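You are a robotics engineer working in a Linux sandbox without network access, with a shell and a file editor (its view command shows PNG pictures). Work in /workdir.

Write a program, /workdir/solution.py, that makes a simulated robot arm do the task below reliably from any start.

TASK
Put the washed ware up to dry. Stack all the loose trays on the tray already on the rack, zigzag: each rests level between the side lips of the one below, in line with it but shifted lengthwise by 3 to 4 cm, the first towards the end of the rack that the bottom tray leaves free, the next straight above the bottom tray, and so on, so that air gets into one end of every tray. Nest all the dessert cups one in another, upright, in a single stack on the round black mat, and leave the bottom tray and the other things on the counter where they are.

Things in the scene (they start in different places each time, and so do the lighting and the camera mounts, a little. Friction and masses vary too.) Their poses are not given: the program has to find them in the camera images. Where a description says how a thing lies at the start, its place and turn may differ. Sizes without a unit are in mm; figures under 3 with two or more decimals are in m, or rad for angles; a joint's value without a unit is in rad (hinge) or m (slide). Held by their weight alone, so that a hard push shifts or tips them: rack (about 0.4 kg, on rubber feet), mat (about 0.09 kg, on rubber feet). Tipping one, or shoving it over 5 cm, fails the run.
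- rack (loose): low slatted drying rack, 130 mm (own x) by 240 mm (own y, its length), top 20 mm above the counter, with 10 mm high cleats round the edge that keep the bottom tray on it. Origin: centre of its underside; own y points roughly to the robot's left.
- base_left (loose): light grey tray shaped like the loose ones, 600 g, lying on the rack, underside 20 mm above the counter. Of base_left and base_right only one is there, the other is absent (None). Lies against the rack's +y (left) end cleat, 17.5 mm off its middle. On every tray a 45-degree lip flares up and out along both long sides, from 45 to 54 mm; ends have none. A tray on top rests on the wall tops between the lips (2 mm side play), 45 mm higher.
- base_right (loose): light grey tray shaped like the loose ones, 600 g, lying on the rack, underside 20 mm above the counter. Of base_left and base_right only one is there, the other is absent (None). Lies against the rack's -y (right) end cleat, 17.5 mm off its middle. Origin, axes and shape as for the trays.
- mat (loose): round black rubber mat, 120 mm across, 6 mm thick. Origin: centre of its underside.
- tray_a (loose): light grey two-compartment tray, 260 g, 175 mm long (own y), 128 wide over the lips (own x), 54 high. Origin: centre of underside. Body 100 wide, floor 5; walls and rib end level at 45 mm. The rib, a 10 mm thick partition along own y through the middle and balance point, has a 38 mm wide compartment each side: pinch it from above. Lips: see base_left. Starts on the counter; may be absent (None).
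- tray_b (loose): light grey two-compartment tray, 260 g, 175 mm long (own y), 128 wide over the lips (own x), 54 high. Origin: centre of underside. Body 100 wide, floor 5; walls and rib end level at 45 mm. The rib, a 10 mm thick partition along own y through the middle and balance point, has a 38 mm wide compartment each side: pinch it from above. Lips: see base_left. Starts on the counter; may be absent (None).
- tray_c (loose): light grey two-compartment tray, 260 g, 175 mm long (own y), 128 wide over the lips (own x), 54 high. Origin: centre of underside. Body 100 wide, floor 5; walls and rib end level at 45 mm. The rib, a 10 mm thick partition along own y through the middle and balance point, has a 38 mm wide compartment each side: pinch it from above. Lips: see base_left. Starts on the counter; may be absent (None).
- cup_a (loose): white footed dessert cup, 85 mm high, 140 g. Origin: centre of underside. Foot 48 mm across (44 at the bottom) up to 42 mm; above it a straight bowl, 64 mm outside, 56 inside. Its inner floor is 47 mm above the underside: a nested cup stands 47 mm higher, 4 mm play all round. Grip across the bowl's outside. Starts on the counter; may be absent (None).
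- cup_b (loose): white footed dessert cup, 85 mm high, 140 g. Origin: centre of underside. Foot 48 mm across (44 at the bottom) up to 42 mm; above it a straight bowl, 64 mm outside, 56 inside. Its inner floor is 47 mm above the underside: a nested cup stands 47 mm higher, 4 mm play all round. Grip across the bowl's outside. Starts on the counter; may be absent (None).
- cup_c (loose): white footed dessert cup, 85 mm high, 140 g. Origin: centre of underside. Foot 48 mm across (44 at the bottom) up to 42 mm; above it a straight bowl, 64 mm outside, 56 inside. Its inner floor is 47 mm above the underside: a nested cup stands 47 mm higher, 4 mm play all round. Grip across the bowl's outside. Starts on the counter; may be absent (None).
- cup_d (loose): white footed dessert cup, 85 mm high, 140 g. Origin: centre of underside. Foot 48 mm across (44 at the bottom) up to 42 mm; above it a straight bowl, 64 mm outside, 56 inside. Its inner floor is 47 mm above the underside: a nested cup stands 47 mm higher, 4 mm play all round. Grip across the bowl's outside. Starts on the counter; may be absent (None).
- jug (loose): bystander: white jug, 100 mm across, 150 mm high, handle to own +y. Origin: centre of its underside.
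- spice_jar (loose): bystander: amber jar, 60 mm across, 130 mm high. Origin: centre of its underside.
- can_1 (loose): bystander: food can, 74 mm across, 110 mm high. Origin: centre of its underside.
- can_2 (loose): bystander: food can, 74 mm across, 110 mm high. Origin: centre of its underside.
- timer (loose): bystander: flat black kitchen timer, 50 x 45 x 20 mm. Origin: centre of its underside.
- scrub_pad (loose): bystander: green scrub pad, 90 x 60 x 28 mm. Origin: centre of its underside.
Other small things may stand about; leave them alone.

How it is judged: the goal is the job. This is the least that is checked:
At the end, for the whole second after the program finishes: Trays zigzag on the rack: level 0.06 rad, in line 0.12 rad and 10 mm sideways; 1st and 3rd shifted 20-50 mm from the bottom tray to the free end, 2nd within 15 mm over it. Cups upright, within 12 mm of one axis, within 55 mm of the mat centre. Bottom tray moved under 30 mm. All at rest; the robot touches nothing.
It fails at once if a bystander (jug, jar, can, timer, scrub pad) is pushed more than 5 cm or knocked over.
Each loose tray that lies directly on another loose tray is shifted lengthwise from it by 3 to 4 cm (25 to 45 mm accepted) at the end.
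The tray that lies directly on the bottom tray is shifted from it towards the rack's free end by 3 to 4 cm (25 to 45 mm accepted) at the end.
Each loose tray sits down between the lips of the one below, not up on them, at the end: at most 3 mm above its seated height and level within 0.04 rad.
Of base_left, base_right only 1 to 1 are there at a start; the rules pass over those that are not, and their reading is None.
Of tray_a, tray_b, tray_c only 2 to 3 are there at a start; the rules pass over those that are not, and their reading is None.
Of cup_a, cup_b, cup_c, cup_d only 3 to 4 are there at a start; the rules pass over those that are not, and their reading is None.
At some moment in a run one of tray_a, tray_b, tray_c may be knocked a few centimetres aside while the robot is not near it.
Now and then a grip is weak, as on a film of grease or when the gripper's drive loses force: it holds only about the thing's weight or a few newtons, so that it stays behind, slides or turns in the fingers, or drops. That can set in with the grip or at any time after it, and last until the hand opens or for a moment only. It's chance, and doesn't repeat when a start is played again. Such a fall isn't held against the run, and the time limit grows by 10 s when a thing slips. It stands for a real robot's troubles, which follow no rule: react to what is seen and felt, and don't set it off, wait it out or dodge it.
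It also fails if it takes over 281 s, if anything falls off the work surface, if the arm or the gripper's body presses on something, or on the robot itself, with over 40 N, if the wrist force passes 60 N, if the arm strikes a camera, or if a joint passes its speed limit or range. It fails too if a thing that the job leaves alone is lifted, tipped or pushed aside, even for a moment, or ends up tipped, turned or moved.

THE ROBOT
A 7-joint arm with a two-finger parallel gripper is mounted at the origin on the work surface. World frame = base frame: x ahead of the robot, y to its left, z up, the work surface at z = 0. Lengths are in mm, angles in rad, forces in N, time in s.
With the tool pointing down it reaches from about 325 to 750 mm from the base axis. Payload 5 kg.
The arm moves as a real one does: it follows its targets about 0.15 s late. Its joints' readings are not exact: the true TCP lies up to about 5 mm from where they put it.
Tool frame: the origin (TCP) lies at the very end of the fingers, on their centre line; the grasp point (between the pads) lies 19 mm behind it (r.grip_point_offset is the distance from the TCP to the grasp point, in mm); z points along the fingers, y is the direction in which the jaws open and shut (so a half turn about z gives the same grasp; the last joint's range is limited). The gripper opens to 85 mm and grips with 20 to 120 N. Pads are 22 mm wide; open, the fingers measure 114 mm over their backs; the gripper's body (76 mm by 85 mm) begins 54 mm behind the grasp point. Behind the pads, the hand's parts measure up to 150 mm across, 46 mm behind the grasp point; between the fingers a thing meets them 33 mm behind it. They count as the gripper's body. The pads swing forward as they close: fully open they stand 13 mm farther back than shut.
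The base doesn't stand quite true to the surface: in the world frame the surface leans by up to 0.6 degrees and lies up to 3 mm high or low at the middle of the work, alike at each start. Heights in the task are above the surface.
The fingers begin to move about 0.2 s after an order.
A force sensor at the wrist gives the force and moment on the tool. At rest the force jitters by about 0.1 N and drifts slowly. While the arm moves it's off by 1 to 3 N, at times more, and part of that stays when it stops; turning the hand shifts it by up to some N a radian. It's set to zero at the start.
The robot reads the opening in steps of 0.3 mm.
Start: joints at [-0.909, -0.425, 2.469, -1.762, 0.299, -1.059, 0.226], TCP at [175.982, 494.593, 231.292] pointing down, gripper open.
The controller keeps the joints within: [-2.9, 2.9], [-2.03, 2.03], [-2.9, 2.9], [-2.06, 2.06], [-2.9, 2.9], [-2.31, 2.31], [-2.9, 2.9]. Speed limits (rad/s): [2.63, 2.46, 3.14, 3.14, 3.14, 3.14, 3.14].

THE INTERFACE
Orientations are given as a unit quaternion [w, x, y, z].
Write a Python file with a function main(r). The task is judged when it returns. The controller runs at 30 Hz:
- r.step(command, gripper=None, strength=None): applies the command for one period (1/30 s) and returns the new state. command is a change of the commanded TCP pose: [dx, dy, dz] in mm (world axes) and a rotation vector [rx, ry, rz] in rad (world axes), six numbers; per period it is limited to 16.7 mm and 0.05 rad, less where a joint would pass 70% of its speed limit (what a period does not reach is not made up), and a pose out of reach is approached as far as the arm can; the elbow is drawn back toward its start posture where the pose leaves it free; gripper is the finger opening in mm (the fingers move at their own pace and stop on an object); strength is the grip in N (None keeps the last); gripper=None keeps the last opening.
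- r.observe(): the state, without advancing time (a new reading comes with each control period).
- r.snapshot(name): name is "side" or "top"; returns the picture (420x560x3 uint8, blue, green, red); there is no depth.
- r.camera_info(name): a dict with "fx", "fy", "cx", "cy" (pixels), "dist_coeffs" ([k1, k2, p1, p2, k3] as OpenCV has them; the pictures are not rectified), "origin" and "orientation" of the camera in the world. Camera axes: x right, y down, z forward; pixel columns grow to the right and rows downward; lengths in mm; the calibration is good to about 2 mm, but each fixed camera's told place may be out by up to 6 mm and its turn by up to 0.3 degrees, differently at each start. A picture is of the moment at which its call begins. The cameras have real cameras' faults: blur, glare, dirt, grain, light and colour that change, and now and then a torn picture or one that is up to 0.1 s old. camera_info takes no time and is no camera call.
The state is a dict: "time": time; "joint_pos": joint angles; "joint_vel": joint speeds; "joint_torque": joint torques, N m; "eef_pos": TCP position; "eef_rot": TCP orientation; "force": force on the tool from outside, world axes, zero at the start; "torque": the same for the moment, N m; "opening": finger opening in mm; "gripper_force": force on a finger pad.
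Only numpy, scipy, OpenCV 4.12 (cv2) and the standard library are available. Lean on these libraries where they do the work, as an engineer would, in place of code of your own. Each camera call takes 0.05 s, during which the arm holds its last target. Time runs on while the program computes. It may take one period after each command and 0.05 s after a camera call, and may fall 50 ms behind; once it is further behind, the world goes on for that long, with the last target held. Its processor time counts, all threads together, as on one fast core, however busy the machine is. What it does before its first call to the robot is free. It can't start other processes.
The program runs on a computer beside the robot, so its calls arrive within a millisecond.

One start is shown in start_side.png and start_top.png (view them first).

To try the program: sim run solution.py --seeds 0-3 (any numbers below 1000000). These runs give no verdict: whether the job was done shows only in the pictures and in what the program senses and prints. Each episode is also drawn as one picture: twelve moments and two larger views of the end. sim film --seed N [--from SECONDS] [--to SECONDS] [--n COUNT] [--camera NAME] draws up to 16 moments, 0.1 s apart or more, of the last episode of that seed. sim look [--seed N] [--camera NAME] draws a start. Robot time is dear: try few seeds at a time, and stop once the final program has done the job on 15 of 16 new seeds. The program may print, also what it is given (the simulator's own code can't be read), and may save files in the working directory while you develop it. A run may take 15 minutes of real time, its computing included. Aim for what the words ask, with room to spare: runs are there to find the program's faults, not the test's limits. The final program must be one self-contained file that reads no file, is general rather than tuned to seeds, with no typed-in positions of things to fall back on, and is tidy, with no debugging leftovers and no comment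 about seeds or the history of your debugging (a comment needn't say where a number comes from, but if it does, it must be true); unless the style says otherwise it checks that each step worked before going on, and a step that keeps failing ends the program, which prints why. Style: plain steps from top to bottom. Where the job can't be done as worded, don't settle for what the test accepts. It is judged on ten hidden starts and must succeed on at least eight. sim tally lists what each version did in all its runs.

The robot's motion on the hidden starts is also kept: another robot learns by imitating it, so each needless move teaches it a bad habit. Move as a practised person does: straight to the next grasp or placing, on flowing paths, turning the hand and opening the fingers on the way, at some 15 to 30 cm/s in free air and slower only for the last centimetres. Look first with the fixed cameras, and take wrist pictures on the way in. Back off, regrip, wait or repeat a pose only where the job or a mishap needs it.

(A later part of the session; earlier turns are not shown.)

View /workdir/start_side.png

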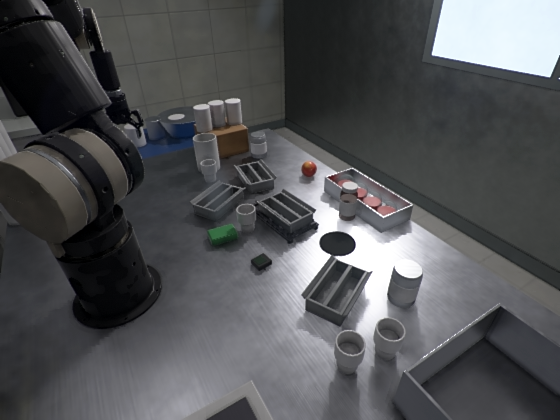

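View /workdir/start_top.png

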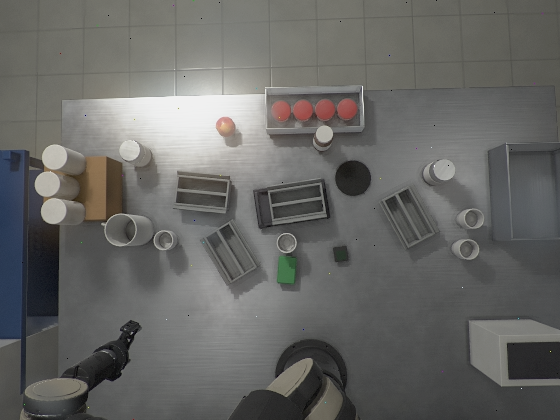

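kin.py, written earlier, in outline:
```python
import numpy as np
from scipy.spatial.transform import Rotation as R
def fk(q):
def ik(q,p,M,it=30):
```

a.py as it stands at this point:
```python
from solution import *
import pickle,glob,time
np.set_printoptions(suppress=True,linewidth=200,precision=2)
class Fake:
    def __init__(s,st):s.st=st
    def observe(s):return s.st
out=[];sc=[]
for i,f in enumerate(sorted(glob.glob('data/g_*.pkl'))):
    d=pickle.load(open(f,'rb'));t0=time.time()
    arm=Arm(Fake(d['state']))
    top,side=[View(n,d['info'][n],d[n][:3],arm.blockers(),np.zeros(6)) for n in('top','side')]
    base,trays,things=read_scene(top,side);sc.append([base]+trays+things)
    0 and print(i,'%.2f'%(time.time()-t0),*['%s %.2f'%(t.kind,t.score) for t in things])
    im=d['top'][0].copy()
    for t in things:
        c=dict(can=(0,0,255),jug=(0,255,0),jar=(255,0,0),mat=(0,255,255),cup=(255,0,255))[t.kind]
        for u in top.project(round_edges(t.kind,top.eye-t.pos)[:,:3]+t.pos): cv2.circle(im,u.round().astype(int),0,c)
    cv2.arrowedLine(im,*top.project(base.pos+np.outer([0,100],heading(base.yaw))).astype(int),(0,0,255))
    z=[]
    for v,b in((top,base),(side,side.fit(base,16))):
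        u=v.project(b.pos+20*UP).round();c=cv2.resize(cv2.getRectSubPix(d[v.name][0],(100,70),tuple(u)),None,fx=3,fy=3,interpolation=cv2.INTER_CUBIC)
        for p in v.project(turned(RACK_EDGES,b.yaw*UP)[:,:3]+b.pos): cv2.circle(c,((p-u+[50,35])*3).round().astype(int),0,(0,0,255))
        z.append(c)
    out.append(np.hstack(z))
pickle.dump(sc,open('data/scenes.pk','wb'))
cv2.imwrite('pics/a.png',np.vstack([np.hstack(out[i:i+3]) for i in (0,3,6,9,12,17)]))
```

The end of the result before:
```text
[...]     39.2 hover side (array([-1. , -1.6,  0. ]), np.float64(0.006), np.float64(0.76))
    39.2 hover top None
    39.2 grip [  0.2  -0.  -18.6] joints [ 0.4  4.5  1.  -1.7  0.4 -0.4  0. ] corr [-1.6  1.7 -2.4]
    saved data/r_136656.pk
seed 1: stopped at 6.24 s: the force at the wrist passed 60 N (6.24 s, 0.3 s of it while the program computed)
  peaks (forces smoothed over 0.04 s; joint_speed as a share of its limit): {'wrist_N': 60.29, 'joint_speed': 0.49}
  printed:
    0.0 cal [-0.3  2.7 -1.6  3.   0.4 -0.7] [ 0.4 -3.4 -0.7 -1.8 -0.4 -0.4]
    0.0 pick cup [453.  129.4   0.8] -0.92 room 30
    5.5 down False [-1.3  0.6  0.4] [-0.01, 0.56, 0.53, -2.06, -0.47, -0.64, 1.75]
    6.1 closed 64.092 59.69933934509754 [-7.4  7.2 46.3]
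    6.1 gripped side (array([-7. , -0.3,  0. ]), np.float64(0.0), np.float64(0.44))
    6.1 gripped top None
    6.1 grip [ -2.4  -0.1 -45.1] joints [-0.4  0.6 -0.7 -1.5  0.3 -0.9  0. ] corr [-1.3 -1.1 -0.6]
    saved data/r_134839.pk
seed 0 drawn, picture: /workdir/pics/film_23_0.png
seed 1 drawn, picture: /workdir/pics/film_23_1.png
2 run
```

```bash
cd /workdir; cat > lg.py <<'E'
import pickle,sys,numpy as np
np.set_printoptions(suppress=True,linewidth=200,precision=1)
log,pics,info,notes=pickle.load(open('data/r_%s.pk'%sys.argv[1],'rb'))
k=int(sys.argv[2])
for a,b in zip(sys.argv[3::2],sys.argv[4::2]):
    for c,g,s in [l for l in log if float(a)<=l[2]['time']<=float(b)][::k]:
        print('%.2f'%s['time'],c[:3],s['eef_pos'],'F',s['force'],'T',s['torque']*1000//1,g,'%.1f %.1f'%(s['opening'],s['gripper_force']))
    print()
E
python3 lg.py 134839 1 4.9 6.3; python3 lg.py 136656 1 5.8 7 9.0 10.1 39.6 41; python3 lg.py 136656 5 23 29 34 39
```

View /workdir/pics/film_23_0.png

```text
4.92 [ 0.  -0.1 -1.7] [454.  129.9  75.1] F [-0.9  0.6 -0.1] T [  3.  -5. -14.] 85 85.0 0.0
4.95 [-0.1 -0.  -1.8] [455.  129.3  74.6] F [-1.1 -0.   0.1] T [ -8.  -4. -13.] 85 85.0 0.0
4.98 [-0.1  0.  -1.9] [455.7 128.9  73.8] F [-1.3 -0.3  0.7] T [-11.   4. -13.] 85 85.0 0.0
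5.02 [-0.2  0.  -1.9] [456.2 128.6  72.6] F [-0.9  0.1  0.8] T [-12.  -4.  -5.] 85 85.0 0.0
5.05 [-0.2  0.1 -2. ] [456.4 128.6  71.1] F [-1.3  0.4  0.4] T [-11.   2. -15.] 85 85.0 0.0
5.08 [-0.2  0.1 -2. ] [456.3 128.7  69.3] F [-1.2  1.   0.3] T [-10.  -4. -13.] 85 85.0 0.0
5.12 [-0.2  0.1 -2. ] [456.  128.9  67.3] F [-0.7  0.5  0.5] T [-2. -4. -5.] 85 85.0 0.0
5.15 [-0.2  0.  -2. ] [455.5 129.2  64.9] F [-0.7  0.4  0.7] T [  4.  -1. -12.] 85 85.0 0.0
5.18 [-0.2  0.  -1.9] [455.  129.4  62.5] F [-0.9  0.7  0.7] T [ -4.   5. -12.] 85 85.0 0.0
5.22 [-0.1 -0.  -1.9] [454.3 129.7  60. ] F [-0.9  1.   0. ] T [ 6.  7. -6.] 85 85.0 0.0
5.25 [-0.1 -0.  -1.8] [453.7 129.9  57.5] F [-1.2  1.  -0.9] T [  0.  11. -11.] 85 85.0 0.0
5.28 [-0.  -0.  -1.5] [453.2 130.1  55.1] F [-1.3  0.5 -0.5] T [ 8.  5. -7.] 85 85.0 0.0
5.32 [-0.  -0.  -1.1] [452.8 130.2  52.8] F [-1.2  0.5  0.4] T [-1.  8. -9.] 85 85.0 0.0
5.35 [ 0.  -0.1 -0.8] [452.4 130.2  50.7] F [-1.1  0.1 -0.1] T [  2.   6. -16.] 85 85.0 0.0
5.38 [ 0.  -0.1 -0.5] [452.1 130.1  48.9] F [-1.2  0.3 -0.4] T [-5. 12. -7.] 85 85.0 0.0
5.42 [ 0.1 -0.1 -0.2] [451.9 130.1  47.4] F [-0.8  0.4 -0.6] T [ -2.   4. -15.] 85 85.0 0.0
5.45 [ 0.1 -0.   0.1] [451.7 130.   46.2] F [-1.   0.3 -0.4] T [ -5.   7. -18.] 85 85.0 0.0
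5.48 [ 0.1 -0.   0.1] [451.7 130.   45.3] F [-1.1  0.8 -0.3] T [  6.  -2. -11.] 0 85.0 0.0
5.52 [ 0.1 -0.   0.1] [451.7 130.   44.8] F [-1.   0.4  0.1] T [  2.   3. -10.] 0 85.0 0.0
5.55 [ 0.1 -0.   0.1] [451.9 130.   44.7] F [-1.   0.5 -0. ] T [ -3.   2. -10.] 0 85.0 0.0
5.58 [ 0.1 -0.   0.1] [452.2 130.   44.8] F [-1.1  0.7  0.1] T [ 10.   1. -17.] 0 85.0 0.0
5.62 [ 0.1 -0.   0.1] [452.5 130.   45.1] F [-1.2  0.8  0. ] T [  4.   3. -13.] 0 85.0 0.0
5.65 [ 0. -0.  0.] [452.9 130.1  45.5] F [-1.1  0.6 -0.3] T [ 12.   8. -16.] 0 85.0 0.0
5.68 [ 0. -0.  0.] [453.2 130.1  45.9] F [-1.   0.7 -0.3] T [  7.  -7. -18.] 0 81.4 0.0
5.72 [-0. -0. -0.] [453.5 130.   46.3] F [-1.2  0.7 -0.1] T [ -4.  -5. -18.] 0 77.3 0.0
5.75 [-0. -0. -0.] [453.8 130.   46.6] F [-0.6  0.9  0.2] T [ -4. -23. -10.] 0 72.9 0.0
5.78 [-0.1 -0.  -0.1] [454.  130.   46.9] F [-1.1  0.5  0. ] T [-13.  16. -16.] 0 68.2 0.0
5.82 [-0.1 -0.  -0.1] [454.1 129.9  47.1] F [-12.1  -0.   62.5] T [-400. 2096.  -47.] 0 64.4 49.8
5.85 [-0.1 -0.  -0.1] [454.2 129.8  47.2] F [-13.3   2.1  48.9] T [  77. 2268.  -48.] 0 64.1 53.1
5.88 [-0.1 -0.  -0.1] [454.3 129.8  47.4] F [-9.3  2.  33.9] T [ 123. 1504.  -37.] 0 64.1 57.0
5.92 [-0.1 -0.  -0.1] [454.3 129.8  47.4] F [-8.1  2.  29.4] T [ 203. 1266.  -33.] 0 64.1 58.2
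5.95 [-0.1 -0.  -0.1] [454.3 129.8  47.4] F [-8.2  3.2 29.7] T [ 342. 1273.  -30.] 0 64.1 58.1
5.98 [-0.1 -0.  -0.1] [454.4 129.8  47.4] F [-8.2  3.9 31.6] T [ 520. 1247.  -10.] 0 64.1 58.2
6.02 [-0.1 -0.  -0.1] [454.3 129.7  47.4] F [-7.9  5.2 35.4] T [ 702. 1202.   -7.] 0 64.1 58.4
6.05 [-0.1 -0.  -0.1] [454.3 129.7  47.3] F [-7.7  6.4 40.8] T [ 911. 1119.   10.] 0 64.1 58.8
6.08 [-0.1 -0.  -0.1] [454.3 129.7  47.3] F [-7.4  7.1 46.5] T [1095. 1037.   10.] 0 64.1 59.3
6.12 [-0.1 -0.  -0.1] [454.3 129.8  47.3] F [-7.2  8.1 51.5] T [1239.  948.   18.] 0 64.1 59.7

5.81 [ 0.  -0.   0.1] [ 497.5 -406.2   47.3] F [ 0.5 -1.2 -0.4] T [-59.   1. -11.] 85 85.0 0.0
5.84 [ 0.  -0.   0.1] [ 497.6 -406.2   46.7] F [ 0.8 -1.6 -0.4] T [-54. -24. -12.] 85 85.0 0.0
5.88 [ 0.  -0.   0.1] [ 497.5 -406.3   46.3] F [ 0.5 -1.7 -0. ] T [-49. -20. -16.] 0 85.0 0.0
5.91 [ 0.  -0.   0.1] [ 497.4 -406.5   46.1] F [ 0.3 -1.5 -0.3] T [-52.  -4. -13.] 0 85.0 0.0
5.94 [ 0.  -0.   0.1] [ 497.4 -406.7   46.1] F [ 0.4 -1.6 -0.2] T [-61. -10. -18.] 0 85.0 0.0
5.97 [0.  0.  0.1] [ 497.5 -406.9   46.3] F [ 0.4 -1.7  0.1] T [-58.  -7. -14.] 0 85.0 0.0
6.01 [0. 0. 0.] [ 497.7 -407.    46.4] F [ 0.3 -1.3  0. ] T [-56. -11. -15.] 0 85.0 0.0
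6.04 [0. 0. 0.] [ 498.1 -407.1   46.7] F [ 0.5 -1.6  0.1] T [-59.  -6. -17.] 0 85.0 0.0
6.08 [-0.  0.  0.] [ 498.4 -407.1   46.9] F [ 0.3 -1.4 -0.1] T [-48. -10. -12.] 0 81.4 0.0
6.11 [-0.  0. -0.] [ 498.5 -407.2   47.1] F [ 0.5 -1.5  0. ] T [-49. -18. -14.] 0 77.3 0.0
6.14 [-0.  0. -0.] [ 498.6 -407.3   47.2] F [ 0.3 -1.4 -0.1] T [-59. -19. -23.] 0 72.9 0.0
6.17 [-0.  0. -0.] [ 498.5 -407.3   47.4] F [ 0.3 -1.4 -0.1] T [-60. -14. -26.] 0 68.2 0.0
6.21 [-0.  0. -0.] [ 498.4 -407.4   47.5] F [3.6 1.2 1.9] T [ 341. -484.  -13.] 0 63.5 1.3
6.24 [-0.  0. -0.] [ 498.5 -407.5   47.8] F [-1.1 -0.4 28.2] T [ 78.  89. -43.] 0 61.7 63.7
6.28 [-0.   0.1 -0.1] [ 498.6 -407.5   47.9] F [ 0.5 -1.6 -0.6] T [-73. -29. -21.] 0 61.7 66.3
6.31 [-0.   0.1 -0.1] [ 498.6 -407.4   47.9] F [ 0.1 -1.6 -0.3] T [-62. -29. -12.] 0 61.7 66.5
6.34 [-0.   0.  -0.1] [ 498.6 -407.4   47.9] F [ 1.6 -1.3 10.2] T [  91. -321.  -24.] 0 61.7 67.2
6.38 [-0.   0.1 -0.1] [ 498.6 -407.4   47.8] F [ 0.1  0.8 15.6] T [401. -42. -21.] 0 61.7 67.8
6.41 [-0.   0.1 -0.1] [ 498.6 -407.4   47.8] F [-0.1 -0.3 15.8] T [205. -16. -10.] 0 61.7 67.8
6.44 [-0.   0.1 -0.1] [ 498.6 -407.4   47.8] F [-0.8 -0.4 17. ] T [170.  82. -23.] 0 61.7 67.8
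6.47 [-0.   0.1 -0.1] [ 498.6 -407.5   47.8] F [-1.1 -0.2 20.2] T [182. 119. -18.] 0 61.7 68.1
6.51 [-0.   0.1 -0.1] [ 498.6 -407.4   47.8] F [-1.4 -0.5 21.9] T [208. 165. -22.] 0 61.7 68.4
6.64 [-0.   0.   0.1] [ 498.6 -407.4   47.8] F [-1.3 -0.4 25.7] T [205. 205. -20.] 0 61.7 68.8
6.67 [-0.   0.   0.2] [ 498.6 -407.4   47.8] F [-1.3 -0.1 25.6] T [206. 170. -15.] 0 61.7 68.8
6.71 [-0.   0.   0.3] [ 498.6 -407.4   47.8] F [-0.8 -0.6 23. ] T [118.  52.  -9.] 0 61.7 68.8
6.74 [-0.   0.   0.4] [ 498.6 -407.4   47.8] F [ 0.6 -1.9 18.3] T [-108. -172.  -15.] 0 61.7 68.6
6.78 [-0.   0.   0.7] [ 498.6 -407.4   47.9] F [ 2.1 -3.8 11.8] T [-414. -429.  -25.] 0 61.7 67.9
6.81 [-0.   0.   1.1] [ 498.4 -407.3   47.9] F [ 1.8 -2.5  5.5] T [-140. -344.  -30.] 0 61.7 67.3
6.84 [-0.   0.   1.5] [ 498.2 -407.2   47.9] F [ 0.8 -1.6  0.5] T [ -89. -153.  -12.] 0 61.7 66.7
6.88 [0. 0. 2.] [ 497.8 -407.    48. ] F [ 0.4 -1.8 -1.5] T [-59.  -9. -19.] 0 61.7 66.5
6.91 [0.  0.  2.6] [ 497.4 -406.6   48.2] F [-0.1 -1.3 -1.7] T [-58.  -7. -17.] 0 61.7 66.5
6.94 [0.1 0.  3.4] [ 497.  -406.    48.6] F [ 0.3 -1.5 -1.8] T [-68.   2. -22.] 0 61.7 66.5
6.97 [0.3 0.  4. ] [ 496.6 -405.4   49.5] F [ 0.3 -1.5 -1.8] T [-62.  -6. -16.] 0 61.7 66.5

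9.01 [-0.  -0.1 -0.5] [ 617.8 -351.3   58.7] F [ 0.3 -1.6 -1.2] T [-57.  -6.  -7.] 0 61.7 66.5
9.04 [-0.  -0.1 -0.5] [ 617.8 -351.4   58.1] F [ 0.2 -1.6 -1.3] T [-49.  -6. -17.] 0 61.7 66.5
9.07 [-0.  -0.1 -0.5] [ 617.8 -351.5   57.6] F [ 0.3 -1.8 -1.3] T [-67. -12. -15.] 0 61.7 66.5
9.11 [-0.  -0.  -0.5] [ 617.9 -351.6   57.2] F [ 0.  -1.8 -1.4] T [-67.  -8. -15.] 0 61.7 66.5
9.14 [-0.  -0.  -0.5] [ 617.9 -351.8   56.8] F [ 0.4 -1.4 -1.2] T [-67. -11. -14.] 0 61.7 66.5
9.18 [-0.  -0.  -0.5] [ 617.9 -351.9   56.4] F [ 0.3 -1.6 -1.2] T [-64. -12.  -7.] 0 61.7 66.5
9.21 [-0.  -0.  -0.6] [ 618.  -352.    56.1] F [ 0.1 -1.9 -1.5] T [-61. -13. -15.] 0 61.7 66.5
9.24 [-0.  -0.  -0.6] [ 618.  -352.1   55.7] F [ 0.3 -1.5 -1.3] T [-57. -14. -16.] 0 61.7 66.5
9.28 [-0.  -0.  -0.6] [ 618.  -352.2   55.3] F [ 0.4 -1.4 -0.8] T [-55. -10. -17.] 0 61.7 66.5
9.31 [-0.  -0.  -0.6] [ 618.  -352.2   54.9] F [-2.2  0.9 19.2] T [412. 377. -19.] 0 61.7 68.4
9.34 [ 0.2 -0.   2.7] [ 618.1 -352.4   54.7] F [-6.1  5.9 52.5] T [1363. 1165.  -52.] 0 61.7 71.9
9.38 [0. 0. 0.] [ 618.2 -352.4   54.7] F [-9.7  4.2 56. ] T [ 973. 1994.  -98.] 0 61.7 72.6
9.41 [0. 0. 0.] [ 618.3 -352.3   54.8] F [-12.7   0.7  43.9] T [ 179. 2654. -121.] 0 61.7 71.4
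9.44 [0. 0. 0.] [ 618.3 -352.3   54.9] F [-9.4  2.9 29.2] T [ 792. 1941.  -92.] 0 61.7 70.0
9.47 [0. 0. 0.] [ 618.2 -352.3   54.9] F [-5.1  3.1 21.1] T [ 912. 1057.  -80.] 0 61.7 68.9
9.51 [0. 0. 0.] [ 618.1 -352.2   54.9] F [-2.7  1.5 17.3] T [573. 506. -95.] 0 61.7 68.5
9.54 [0. 0. 0.] [ 618.1 -352.2   54.9] F [-2.2  1.  15.4] T [503. 423. -94.] 85 61.7 68.4
9.57 [0. 0. 0.] [ 618.1 -352.2   54.9] F [-2.4  0.9 16.3] T [490. 459. -94.] 85 61.7 68.4
9.61 [0. 0. 0.] [ 618.1 -352.2   54.9] F [-2.3  0.8 18.1] T [ 486.  453. -107.] 85 61.7 68.5
9.64 [0. 0. 0.] [ 618.1 -352.2   54.9] F [-2.4  0.7 18.7] T [ 474.  496. -114.] 85 61.7 68.5
9.68 [0. 0. 0.] [ 618.1 -352.2   54.9] F [-2.9  0.6 18.7] T [ 451.  502. -108.] 85 61.7 68.5
9.71 [0. 0. 0.] [ 618.1 -352.3   54.9] F [-2.6  0.8 18.6] T [ 439.  504. -107.] 85 61.7 68.6
9.74 [0. 0. 0.] [ 618.1 -352.1   54.7] F [ 0.1 -1.5  0. ] T [-43.  -5. -15.] 85 65.3 0.0
9.78 [0. 0. 0.] [ 618.1 -352.1   54.6] F [ 0.4 -1.6 -0. ] T [-57. -14. -15.] 85 70.0 0.0
9.81 [0. 0. 0.] [ 617.9 -352.1   54.5] F [ 0.5 -1.8  0.2] T [-64. -22. -19.] 85 74.4 0.0
9.84 [ 0. -0.  0.] [ 617.7 -352.1   54.3] F [ 0.6 -1.7  0.2] T [-59. -14. -18.] 85 78.8 0.0
9.88 [ 0. -0.  0.] [ 617.7 -352.    54.2] F [ 0.5 -1.4 -0.1] T [-60. -20. -15.] 85 83.2 0.0
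9.91 [ 0. -0.  0.] [ 617.7 -352.    54.2] F [ 0.4 -1.7  0.1] T [-62. -18. -19.] 85 85.0 0.0
9.94 [ 0. -0.  0.] [ 617.7 -352.    54.2] F [ 0.7 -1.5 -0. ] T [-59. -17. -15.] 85 85.0 0.0
9.97 [0. 0. 0.] [ 617.7 -352.    54.1] F [ 0.4 -1.6  0.2] T [-61. -26. -13.] 85 85.0 0.0
10.06 [-0.  -0.   0.2] [ 617.8 -351.9   54.2] F [ 0.9 -1.3  0.2] T [-55. -18. -13.] 85 85.0 0.0
10.09 [-0.  -0.   0.3] [ 617.8 -351.9   54.3] F [ 0.4 -1.6  0.2] T [-55. -16. -13.] 85 85.0 0.0

39.61 [-0.1 -0.  -1.6] [621.9 -35.5 106. ] F [ 0.2  0.6 -2.6] T [  0. -18.  -9.] 0 9.1 58.6
39.64 [-0.1 -0.  -1.4] [621.8 -35.6 104.6] F [ 0.4  0.8 -2.9] T [  2. -14. -11.] 0 9.1 58.6
39.67 [-0.1 -0.  -1.2] [621.6 -35.5 102.9] F [-0.1  0.2 -2.6] T [ 0. -4.  0.] 0 9.1 58.6
39.71 [-0.1 -0.  -1.1] [621.3 -35.5 101.1] F [ 0.3 -0.2 -3.3] T [2. 0. 6.] 0 9.1 58.6
39.74 [-0.  -0.  -0.9] [620.9 -35.4  99.3] F [-0.2 -0.2 -3.4] T [-8. -3. -6.] 0 9.1 58.6
39.77 [-0.  -0.  -0.7] [620.6 -35.3  97.6] F [-0.7 -0.1 -3.1] T [-10.   9.  -1.] 0 9.1 58.6
39.81 [ 0.  -0.  -0.5] [620.3 -35.1  96. ] F [-0.9 -0.4 -3.7] T [ 1.  8. -3.] 0 9.1 58.6
39.84 [ 0.  -0.1 -0.5] [620.1 -35.   94.6] F [-0.4  0.3 -3.5] T [13. 10. -5.] 0 9.1 58.6
39.88 [ 0.1 -0.1 -0.5] [619.9 -34.8  93.5] F [-0.2  0.3 -3.7] T [ 5.  2. -1.] 0 9.1 58.6
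39.91 [ 0.1 -0.1 -0.5] [619.9 -34.7  92.7] F [-0.2  0.1 -3. ] T [ 8.  4. -7.] 0 9.1 58.6
39.94 [ 0.1 -0.1 -0.5] [620.  -34.7  92.1] F [-0.   0.4 -3.7] T [ 6.  1. -1.] 0 9.1 58.6
39.98 [ 0.1 -0.1 -0.5] [620.1 -34.8  91.6] F [-0.3  0.2 -3.6] T [  7. -10.  -2.] 0 9.1 58.6
40.01 [ 0.1 -0.1 -0.5] [620.3 -35.   91.4] F [-0.4  0.2 -3.4] T [-3. -1.  6.] 0 9.1 58.6
40.04 [ 0.  -0.1 -0.5] [620.4 -35.1  91.1] F [-0.4  0.4 -3.3] T [ 1. -1.  0.] 0 9.1 58.6
40.08 [ 0.  -0.  -0.5] [620.6 -35.3  90.9] F [-0.8  0.2 -3.3] T [-3.  1. -2.] 0 9.1 58.6
40.11 [ 0.  -0.  -0.6] [620.8 -35.5  90.7] F [-0.4  0.2 -3.2] T [-2. -5. -4.] 0 9.1 58.6
40.14 [-0.  -0.  -0.6] [621.  -35.8  90.5] F [-0.2 -0.  -3.2] T [-2. -2.  2.] 0 9.1 58.6
40.17 [-0.  -0.  -0.6] [621.1 -35.9  90.1] F [-0.1  0.4 -2.8] T [-6. -5. -6.] 0 9.1 58.6
40.21 [-0.   0.  -0.6] [621.1 -36.   89.7] F [-0.1  0.1 -3.1] T [-6.  3.  0.] 0 9.1 58.6
40.24 [-0.   0.  -0.6] [621.2 -36.1  89.2] F [-0.6  0.6 -0.4] T [-117.  -48.   -5.] 0 9.1 59.0
40.27 [-0.   0.  -0.7] [621.2 -36.1  88.6] F [-1.2  1.4  5.1] T [-363.  -63.  -24.] 0 9.1 59.8
40.31 [ 0.4 -0.3  3.1] [621.4 -36.1  88.1] F [-10.    2.3  42.4] T [-356. 1094.  -37.] 0 9.1 65.4
40.34 [ 0. -0.  0.] [621.5 -36.1  87.9] F [-16.5  -0.6  77.6] T [-543. 2428.   25.] 0 9.1 71.0

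23.01 [-0.1 -0.  -1.8] [427.7 516.8  69.6] F [-0.2  0.2  0.4] T [ -8. -12.  -6.] 85 85.0 0.0
23.18 [ 0.  -0.1 -1.7] [426.1 517.1  59.7] F [-0.3  0.2 -0.4] T [  5. -14.   1.] 85 85.0 0.0
23.34 [ 0.1 -0.  -0.5] [425.7 516.4  50.2] F [ 0.8 -0.1 -0.2] T [ -7. -22.  -4.] 85 85.0 0.0
23.51 [0.1 0.  0.1] [426.  515.8  45.7] F [ 0.6  0.1 -0.1] T [  0. -26. -11.] 0 85.0 0.0
23.68 [ 0.  -0.   0.1] [426.6 516.2  46.7] F [-0.2 -0.4  0.1] T [-10. -19.  -8.] 0 81.4 0.0
23.84 [-0. -0. -0.] [427.7 516.6  48.3] F [-4.1 -3.  24.8] T [-610.  764.   17.] 0 62.6 59.8
24.01 [-0.  -0.1 -0.1] [427.5 516.9  48.4] F [-1.4 -0.9 20.6] T [-319.  183.   17.] 0 62.6 67.4
24.27 [-0.  -0.1  0.2] [427.5 516.9  48.4] F [-0.3 -0.3 23.1] T [-189.   79.    2.] 0 62.6 67.9
24.44 [-0.  -0.1  1.4] [427.3 516.6  48.4] F [1.7 1.4 8.7] T [ 226. -337.    4.] 0 62.6 66.5
24.61 [0.1 0.  4.7] [425.8 514.9  51.6] F [ 1.1 -0.2 -1.8] T [-21. -39.  -5.] 0 62.6 65.6
24.77 [ 0.1 -0.6  6. ] [424.9 515.4  70.8] F [-0.3 -0.4 -2.1] T [ 10. -20.  -3.] 0 62.6 65.6
24.94 [ 0.8 -3.6  2.8] [427.  514.9 103. ] F [ 0.6  0.8 -1.4] T [ 34. -18.  -2.] 0 62.6 65.6
25.11 [ 1.6 -7.4  1.1] [430.  500.4 121.2] F [ 0.3  0.5 -1.6] T [ 61. -11.  -9.] 0 62.6 65.6
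25.27 [ 2.1 -9.6  1.1] [435.7 467.5 125.6] F [ 0.3 -0.2 -0.8] T [56. -6. -8.] 0 62.6 65.6
25.44 [ 2.2 -9.7  1.1] [447.7 420.9 132. ] F [ 0.2 -0.  -2.2] T [ 14. -17.   1.] 0 62.6 65.6
25.61 [ 2.2 -9.7  1.1] [460.4 370.8 139.1] F [ 1.2 -1.2 -1.9] T [-10. -27.  -8.] 0 62.6 65.6
25.77 [ 2.2 -9.7  1.1] [471.  322.2 144.7] F [ 0.1  0.3 -0.9] T [ -4. -18.  -8.] 0 62.6 65.6
25.94 [ 2.2 -9.7  1.1] [481.3 274.1 150.3] F [ 1.  -0.7 -1.5] T [ -7. -22. -10.] 0 62.6 65.6
26.11 [ 2.2 -9.7  1.2] [492.1 225.4 156.2] F [ 1.5 -1.4 -0.6] T [-18. -23.  -3.] 0 62.6 65.6
26.27 [ 2.2 -9.7  1.2] [502.8 176.7 162.2] F [-0.2 -0.6 -1.3] T [-24. -31.  -8.] 0 62.6 65.6
26.44 [ 2.2 -9.7  1.2] [512.7 127.8 167.6] F [ 0.8 -1.8 -1.7] T [-33.  -2.  -9.] 0 62.6 65.6
26.61 [ 2.2 -9.7  1.2] [523.7  79.6 173.4] F [ 0.3 -0.1 -0.3] T [-21. -29.  -8.] 0 62.6 65.6
26.77 [ 2.2 -9.7  1.2] [534.4  31.1 179.5] F [-0.3 -1.4 -1.9] T [-35. -27. -12.] 0 62.6 65.6
26.94 [ 2.2 -9.7  1.2] [544.7 -16.8 185.7] F [ 0.3 -0.6 -1.1] T [-29. -28. -13.] 0 62.6 65.6
27.11 [ 2.1 -9.7  1.2] [555.  -66.2 191.3] F [ 1.9 -0.4 -1.9] T [-35. -16. -10.] 0 62.6 65.6
27.27 [ 2.1 -9.7  1.2] [ 565.7 -114.8  197.2] F [ 1.2 -1.3 -2.2] T [-41. -30. -14.] 0 62.6 65.6
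27.44 [ 2.1 -9.7  1.2] [ 576.2 -163.7  203. ] F [ 0.4 -1.4 -1.5] T [-47. -32. -14.] 0 62.6 65.6
27.61 [ 2.1 -9.7  1.2] [ 586.8 -212.4  209.1] F [ 0.8 -1.  -0.8] T [-49.  -9. -19.] 0 62.6 65.6
27.77 [ 1.9 -8.7  1.1] [ 597.5 -261.   215.2] F [ 0.4 -0.9 -1. ] T [-55. -18. -14.] 0 62.6 65.6
27.94 [ 1.2 -5.6  0. ] [ 607.  -305.8  219.7] F [ 0.1 -2.9 -1.1] T [-93. -26.  -8.] 0 62.6 65.6
28.11 [ 0.4 -2.1 -2.6] [ 613.6 -336.7  218.6] F [ 0.5 -2.3 -1.1] T [-119.  -23.  -12.] 0 62.6 65.6
28.27 [ 0.2 -0.3 -1.2] [ 617.  -349.3  208.4] F [ 0.2 -1.9 -1.8] T [-96. -48. -15.] 0 62.6 65.7
28.44 [ 0.1 -0.  -0.2] [ 618.6 -352.5  202.4] F [ 0.3 -1.7 -1.6] T [-64. -27. -14.] 0 62.6 65.6
28.61 [-0.   0.1 -0.2] [ 620.  -353.4  203. ] F [ 0.5 -1.5 -1.5] T [-56. -27. -14.] 0 62.6 65.6
28.88 [-0.1  0.1 -0.2] [ 620.  -352.7  199.5] F [-0.  -1.5 -1.7] T [-49.  -9. -13.] 0 62.6 65.6

34.01 [-0.   0.2 -1.8] [ 382.6 -200.2   41.7] F [-0.2 -2.1  0.7] T [-68.  13. -16.] 33 32.9 0.0
34.17 [ 0.  -0.  -1.6] [ 382.  -197.8   31. ] F [-0.6 -2.1  0.1] T [-54.  10. -15.] 33 32.9 0.0
34.34 [ 0.1 -0.1 -0.2] [ 381.4 -197.7   22.8] F [ 0.1 -1.7 -0.3] T [-67.   2. -24.] 33 32.9 0.0
34.51 [ 0.1 -0.   0.1] [ 381.5 -198.    19.9] F [-0.3 -2.   0.2] T [-65.   5. -20.] 0 32.9 0.0
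34.67 [-0. -0.  0.] [ 382.8 -198.6   21.2] F [-0.3 -1.5  0.3] T [-67.   6. -18.] 0 24.7 0.0
34.84 [-0.1  0.  -0. ] [ 383.2 -198.9   21.9] F [-0.1  0.9 13.6] T [ 311. -387.  138.] 0 9.1 58.6
35.01 [-0.1  0.  -0. ] [ 383.2 -198.9   21.9] F [-0.1  0.6 13.3] T [ 263. -356.  133.] 0 9.1 58.6
35.27 [ 0.  -0.   0.3] [ 383.3 -198.9   21.9] F [ 0.5  0.7 20.7] T [ 250. -557.  147.] 0 9.1 59.3
35.44 [0.1 0.  2. ] [ 381.9 -198.7   22.1] F [ 0.3 -2.6  1.2] T [-203. -407.  -21.] 0 9.1 58.4
35.61 [0.6 0.4 4.7] [ 379.7 -197.2   28.1] F [-0.8 -1.9 -4.1] T [-71.  19. -16.] 0 9.1 58.3
35.77 [2.4 1.6 2.6] [ 384.2 -196.7   49.4] F [ 0.2 -1.8 -3.9] T [-118.   50.  -18.] 0 9.1 58.3
35.94 [2.7 1.8 1. ] [ 397.2 -191.8   70.2] F [-0.2 -1.7 -2.1] T [-94.   5. -21.] 0 9.1 58.3
36.11 [2.7 1.8 0.8] [ 409.7 -182.2   76.2] F [-0.5 -2.  -3. ] T [-62.   8. -15.] 0 9.1 58.3
36.27 [2.7 1.8 0.8] [ 421.6 -172.3   78.4] F [-0.2 -1.7 -3.1] T [-56.  -6. -12.] 0 9.1 58.3
36.44 [2.7 1.8 0.8] [ 434.8 -163.1   82.2] F [-0.3 -1.7 -3.5] T [-57. -13. -10.] 0 9.1 58.3
36.61 [2.7 1.8 0.8] [ 448.4 -154.2   86.5] F [ 0.5 -1.2 -4. ] T [-61. -12. -11.] 0 9.1 58.3
36.77 [2.7 1.8 0.8] [ 461.9 -145.2   90.7] F [ 0.2 -0.5 -2.6] T [-55. -28. -13.] 0 9.1 58.3
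36.94 [2.7 1.8 0.8] [ 474.7 -136.3   94.3] F [ 0.1 -2.  -2.7] T [-233.  121.  -46.] 0 9.1 58.6
37.11 [2.7 1.8 0.8] [ 488.4 -127.    98.2] F [ 0.5 -2.  -3.1] T [-42. -35.  -6.] 0 9.1 58.6
37.27 [2.7 1.8 0.8] [ 501.7 -117.9  102. ] F [ 0.8 -1.2 -3. ] T [-36. -32.  -3.] 0 9.1 58.6
37.44 [2.7 1.8 0.8] [ 515.  -108.8  105.8] F [ 0.6 -1.2 -3.9] T [-32. -20. -10.] 0 9.1 58.6
37.61 [2.7 1.8 0.8] [528.3 -99.5 109.6] F [ 0.6 -0.8 -4.2] T [-29. -27.  -8.] 0 9.1 58.6
37.77 [2.7 1.8 0.8] [541.6 -90.4 113.4] F [ 0.1 -0.7 -3.4] T [-13. -22. -12.] 0 9.1 58.6
37.94 [2.7 1.8 0.8] [554.8 -81.4 117.2] F [ 0.5 -0.6 -2.2] T [ -4. -24.  -2.] 0 9.1 58.6
38.11 [2.7 1.8 0.7] [568.1 -72.5 120.9] F [ 0.1 -0.5 -2.6] T [-17. -15.  -3.] 0 9.1 58.6
38.27 [2.7 1.8 0.7] [581.4 -63.5 124.6] F [-0.   0.7 -4. ] T [  6. -19.  -8.] 0 9.1 58.6
38.44 [2.7 1.8 0.2] [594.7 -54.5 128.1] F [ 0.5 -0.5 -2.6] T [  6. -12.  -3.] 0 9.1 58.6
38.61 [ 1.7  1.1 -2.3] [608.2 -46.1 129.5] F [-0.7  0.4 -3.1] T [ 2. -3.  2.] 0 9.1 58.6
38.77 [ 0.2  0.3 -1.5] [617.6 -38.9 121. ] F [ 0.9  0.5 -2.8] T [ 24. -44.   3.] 0 9.1 58.6
38.94 [ 0.1 -0.  -0.2] [619.2 -35.4 110. ] F [ 0.3  0.8 -4.2] T [ 31. -13.  -8.] 0 9.1 58.6
```

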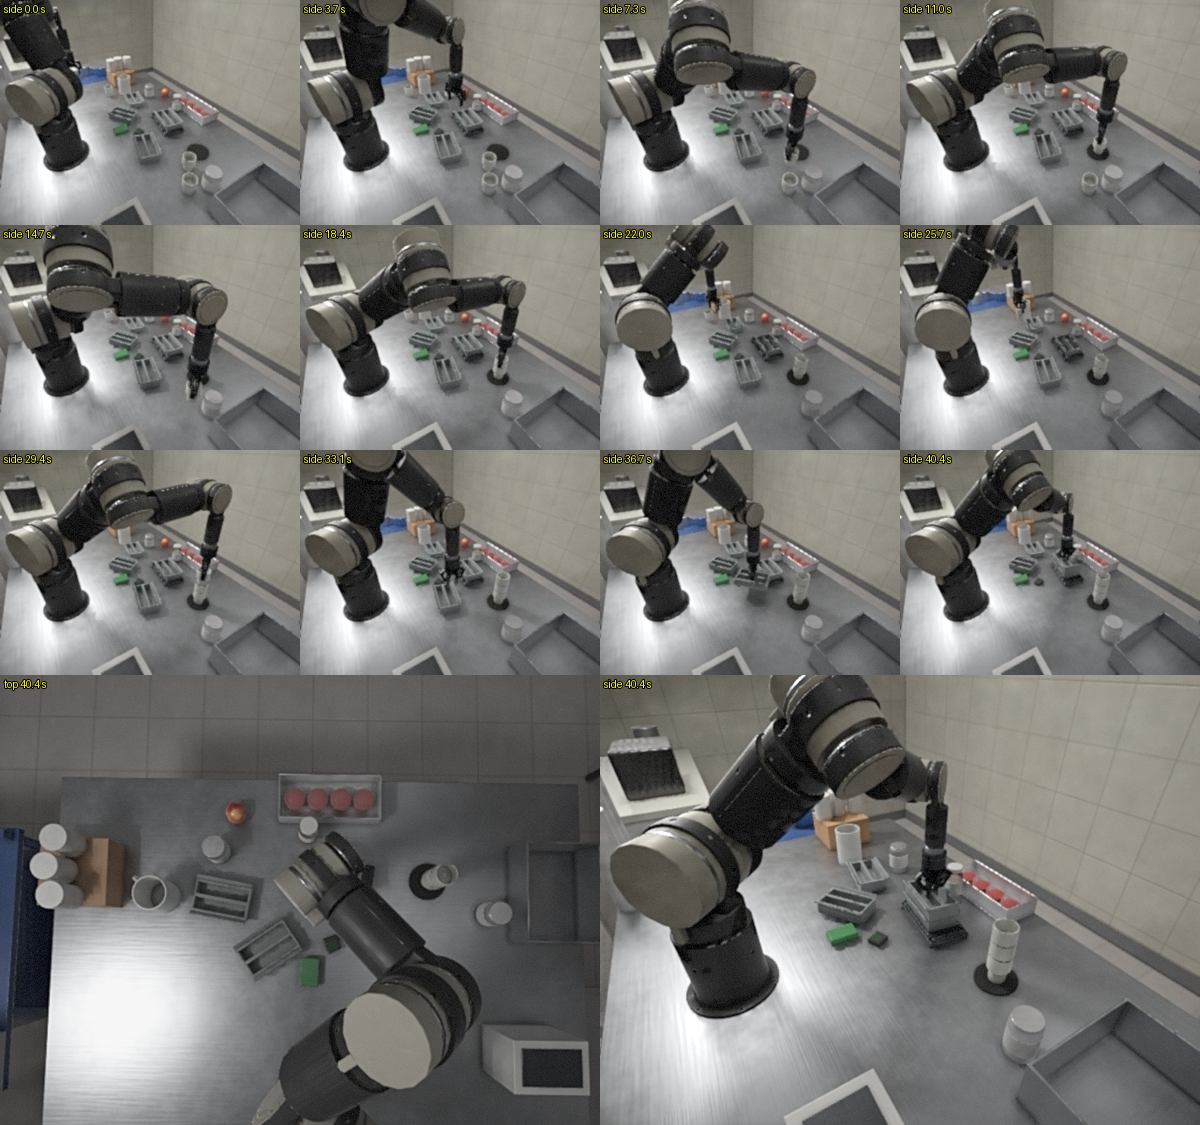

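```bash
cd /workdir; cat > a.py <<'E'
import pickle
from kin import *
np.set_printoptions(suppress=True,linewidth=220,precision=3)
log,pics,info,notes=pickle.load(open('data/r_136656.pk','rb'))
T=np.array([s['time'] for _,_,s in log]);P=np.array([s['eef_pos'] for _,_,s in log]);C=np.array([175.93,494.36,231.16])+np.cumsum([c[:3] for c,_,_ in log],0)
F=np.array([s['force'] for _,_,s in log])
for a,b in((4.6,6.2),(7.2,9.3),(38.4,40.2)):
  for i in np.where((T>a)&(T<b))[0][::2]: print('%.2f'%T[i],C[i].round(1),(P[i]-(C[i-4]+C[i-4])/2).round(1))
  print()
# joint-space impulse response
q=Q0.copy();QC=[]
for c,_,s in log: q=ctrl(q,c);QC.append(q)
QC=np.array(QC);QA=np.array([s['joint_pos'] for _,_,s in log]);print(np.abs(QC[:-4]-QA[4:]).max(1)[::30])
t=np.arange(T[0],T[-1],1/30);idx=np.searchsorted(T,t+1e-3,'right')-1
ok=np.abs(T[idx]-t)<.03
for name,X,Y in [('ax%d'%k,C[:,k],P[:,k]) for k in range(3)]+[('q%d'%k,QC[:,k],QA[:,k]) for k in range(7)]:
    x=np.diff(np.interp(t,T,X));y=np.diff(np.interp(t,T,Y));N=36
    A=np.array([x[i-N+1:i+1][::-1] for i in range(N,len(x))]);D=np.diff(np.eye(N),2,axis=0)*np.std(x)*.3
    h=np.linalg.lstsq(np.vstack([A,D]),np.r_[y[N:],np.zeros(N-2)],rcond=None)[0];print(name,np.cumsum(h).round(2))
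E
python3 a.py
```

```text
4.61 [ 499.4 -383.4  121.4] [-0.4  4.5 -2.7]
4.67 [ 498.8 -393.7  113. ] [-0.5  4.8 -3.3]
4.74 [ 498.3 -400.3  103.9] [-0.7  5.1 -3.9]
4.81 [ 498.1 -403.9   95.2] [-1.2  5.1 -4.4]
4.88 [ 497.9 -405.6   88.4] [-1.9  5.1 -4.6]
4.94 [ 497.9 -406.4   83.9] [-1.8  4.9 -4.4]
5.01 [ 498. -407.   81.] [-1.4  4.6 -3.7]
5.08 [ 498.2 -407.7   78.5] [-0.6  3.2 -2.4]
5.14 [ 498.2 -408.    75.4] [-0.3  1.5 -0.8]
5.21 [ 498.3 -408.1   72.1] [-0.   0.2  0.9]
5.28 [ 498.2 -408.    68.4] [ 0.3 -0.9  2.7]
5.34 [ 498.1 -407.6   64.5] [ 0.5 -1.3  3.3]
5.41 [ 498.  -407.3   60.6] [ 0.4 -1.1  2.9]
5.47 [ 497.9 -407.    56.8] [ 0.4 -0.4  1.8]
5.54 [ 497.9 -406.8   53.2] [0.4 0.3 0.7]
5.61 [ 497.8 -406.8   49.9] [ 0.4  0.9 -0.1]
5.67 [ 497.8 -406.9   47.5] [ 0.2  1.  -0.6]
5.74 [ 497.8 -407.    46.4] [-0.1  0.8 -0.4]
5.81 [ 497.8 -407.1   46.3] [-0.2  0.7 -0.2]
5.88 [ 497.9 -407.2   46.4] [-0.3  0.7 -0.1]
5.94 [ 497.9 -407.2   46.6] [-0.4  0.4 -0.2]
6.01 [ 498.  -407.2   46.6] [-0.1  0.2 -0. ]
6.08 [ 498.  -407.2   46.7] [0.4 0.1 0.4]
6.14 [ 497.9 -407.1   46.7] [ 0.5 -0.1  0.6]

7.21 [ 509.7 -401.2   87.8] [ 0.  -0.2 -0.5]
7.28 [ 518.7 -397.    90.1] [ 0.4 -2.8  2. ]
7.34 [ 530.5 -391.6   90.9] [ 0.1 -5.1  4.5]
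7.41 [ 544.7 -385.1   91.1] [-0.2 -5.4  5.6]
7.47 [ 560.3 -377.9   91. ] [-0.4 -5.2  5.5]
7.54 [ 575.4 -371.    90.9] [-0.9 -4.5  4.6]
7.61 [ 588.7 -364.9   90.5] [-1.1 -3.3  3.2]
7.67 [ 599.5 -360.    89.1] [-1.1 -1.5  1.6]
7.74 [ 607.4 -356.3   86.1] [-0.6  0.7  0. ]
7.81 [ 612.5 -354.    80.9] [ 0.1  2.6 -1.1]
7.88 [ 615.2 -352.8   75.1] [ 0.8  4.  -1.4]
7.94 [ 616.3 -352.3   70.4] [ 1.6  5.  -0.7]
8.01 [ 616.5 -352.8   67.8] [ 0.7  4.5 -0.2]
8.07 [ 616.6 -353.3   66.7] [-0.5  2.6 -0.2]
8.14 [ 616.8 -353.6   66.3] [-1.3  0.8 -0.3]
8.21 [ 617.1 -353.5   66.3] [-1.5 -0.6  0.1]
8.28 [ 617.4 -353.2   66.3] [-1.3 -1.5  0.7]
8.34 [ 617.6 -352.8   66.2] [-1.1 -2.2  1.3]
8.41 [ 617.8 -352.3   66. ] [-0.8 -2.5  1.7]
8.57 [ 618.  -351.9   65.7] [ 0.2 -0.5  1.3]
8.64 [ 618.1 -351.9   64.4] [ 0.4 -0.3  1.3]
8.71 [ 618.1 -351.9   62.6] [ 0.4 -0.4  1.1]
8.78 [ 618.  -351.9   60.8] [ 0.4 -0.3  1. ]
8.84 [ 617.9 -351.9   59.6] [ 0.1 -0.   0.7]
8.91 [ 617.8 -351.9   58.5] [-0.   0.2  0.4]
8.97 [ 617.8 -352.    57.4] [-0.1  0.5 -0.2]
9.04 [ 617.8 -352.1   56.3] [ 0.   0.5 -0.4]
9.11 [ 617.8 -352.2   55.3] [ 0.1  0.4 -0.2]
9.18 [ 617.8 -352.3   54.3] [0.1 0.2 0.1]
9.24 [ 617.8 -352.3   53.1] [0.2 0.1 0.4]

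38.41 [603.  -47.7 127.5] [-0.3 -1.3  2.2]
38.48 [608.3 -44.  127.6] [-0.3 -1.3  2.1]
38.54 [613.1 -40.7 125.8] [-0.2 -1.5  2. ]
38.61 [616.8 -38.2 121.7] [-0.1 -2.1  2. ]
38.67 [618.9 -36.7 116.5] [-0.1 -2.3  1.9]
38.74 [619.9 -35.9 112.2] [-0.3 -2.   2. ]
38.81 [620.3 -35.5 109.5] [-0.7 -1.2  1.7]
38.88 [620.6 -35.3 108.3] [-1.1 -0.3  1.1]
38.94 [620.9 -35.2 107.9] [-1.1  0.1  0.5]
39.01 [621.1 -35.3 107.9] [-0.9  0.   0.3]
39.08 [621.2 -35.4 108. ] [-0.4 -0.3  0.9]
39.14 [621.2 -35.4 108. ] [-0.  -0.5  1.4]
39.21 [621.1 -35.4 107.9] [ 0.2 -0.7  1.7]
39.38 [621.  -35.3 107.6] [ 0.4 -0.7  1.5]
39.44 [620.9 -35.3 106.1] [ 0.4 -0.6  1.2]
39.51 [620.8 -35.3 103.6] [ 0.5 -0.2  0.9]
39.58 [620.7 -35.3 100.3] [ 0.9 -0.2  0.9]
39.64 [620.5 -35.3  97.3] [ 1.  -0.3  1. ]
39.71 [620.4 -35.4  94.9] [ 0.6 -0.2  0.9]
39.77 [620.3 -35.4  93.4] [0.1 0.1 0.3]
39.84 [620.4 -35.5  92.3] [-0.3  0.4 -0.3]
39.91 [620.5 -35.6  91.3] [-0.5  0.7 -0.7]
39.98 [620.6 -35.8  90.4] [-0.3  0.7 -0.7]
40.04 [620.7 -35.9  89.4] [-0.1  0.5 -0.2]
40.11 [620.8 -36.   88.3] [0.2 0.3 0.4]
40.17 [620.8 -36.   87.1] [0.3 0.  0.8]

[0.001 0.012 0.055 0.028 0.012 0.005 0.003 0.004 0.002 0.002 0.003 0.003 0.002 0.003 0.004 0.001 0.001 0.002 0.004 0.004 0.019 0.008 0.006 0.007 0.005 0.009 0.016 0.003 0.002 0.003 0.002 0.01  0.005 0.003 0.007 0.006
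 0.007 0.019 0.003]
ax0 [-0.26 -0.17  0.11  0.45  0.73  0.91  1.    1.01  0.98  0.97  0.98  1.03  1.07  1.09  1.07  1.05  1.03  1.01  0.99  0.96  0.94  0.95  0.97  0.99  1.    1.03  1.05  1.07  1.05  1.    0.94  0.92  0.96  1.01  1.02  1.  ]
ax1 [-0.26 -0.17  0.15  0.5   0.76  0.89  0.94  0.97  1.    1.04  1.06  1.06  1.04  1.    0.96  0.96  0.98  1.    1.02  1.04  1.05  1.05  1.04  1.    0.94  0.88  0.86  0.91  0.99  1.08  1.14  1.12  1.04  0.93  0.89  1.  ]
ax2 [-0.1  -0.03  0.13  0.33  0.55  0.75  0.92  1.05  1.13  1.16  1.15  1.13  1.06  1.01  0.97  0.95  0.95  0.95  0.96  0.97  0.98  0.98  0.98  0.99  1.    1.02  1.03  1.04  1.05  1.04  1.02  1.    0.99  0.99  1.    1.01]
q0 [0.02 0.11 0.25 0.42 0.6  0.76 0.89 0.97 1.03 1.05 1.06 1.06 1.04 1.03 1.01 1.01 1.   1.   1.01 1.01 1.02 1.03 1.03 1.03 1.03 1.02 1.02 1.01 1.   1.   1.   0.99 0.99 1.   1.   1.  ]
q1 [-0.1  -0.03  0.13  0.34  0.55  0.75  0.92  1.05  1.13  1.18  1.2   1.2   1.17  1.13  1.07  1.02  0.99  0.97  0.96  0.96  0.97  0.99  1.    1.    1.01  1.01  1.01  1.02  1.03  1.03  1.04  1.04  1.03  0.96  0.9   1.01]
q2 [0.09 0.19 0.34 0.52 0.69 0.82 0.91 0.95 0.97 0.98 0.98 0.99 0.98 0.98 0.99 1.   1.   1.02 1.03 1.04 1.05 1.05 1.05 1.04 1.04 1.03 1.02 1.01 1.01 1.   1.   1.   1.   1.   1.   1.  ]
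q3 [-0.04  0.08  0.25  0.45  0.63  0.78  0.88  0.94  0.97  0.98  0.99  0.99  0.99  0.99  0.99  0.99  0.99  1.    1.    1.01  1.01  1.01  1.    1.    1.    1.    0.99  0.99  0.99  0.99  0.99  1.    1.01  1.02  1.02  1.  ]
q4 [0.05 0.17 0.37 0.55 0.69 0.8  0.88 0.93 0.97 0.99 1.   1.01 1.01 1.   1.   1.   0.99 1.01 1.02 1.02 1.03 1.03 1.03 1.03 1.03 1.03 1.03 1.03 1.02 1.02 1.01 1.01 1.01 1.   0.98 1.01]
q5 [-0.01  0.12  0.31  0.48  0.64  0.77  0.86  0.91  0.96  0.98  0.99  1.    1.    1.    1.    1.01  1.01  1.    1.    1.    1.    1.01  1.01  1.02  1.01  1.01  1.    1.    0.99  0.99  1.01  1.02  1.01  0.98  0.96  1.01]
q6 [0.03 0.17 0.33 0.5  0.64 0.74 0.81 0.89 0.94 0.96 0.98 1.   1.01 1.01 1.02 1.02 1.03 1.03 1.03 1.03 1.03 1.02 1.02 1.01 1.01 1.01 1.01 1.01 1.01 1.01 1.01 1.01 1.01 1.01 1.01 1.01]
```

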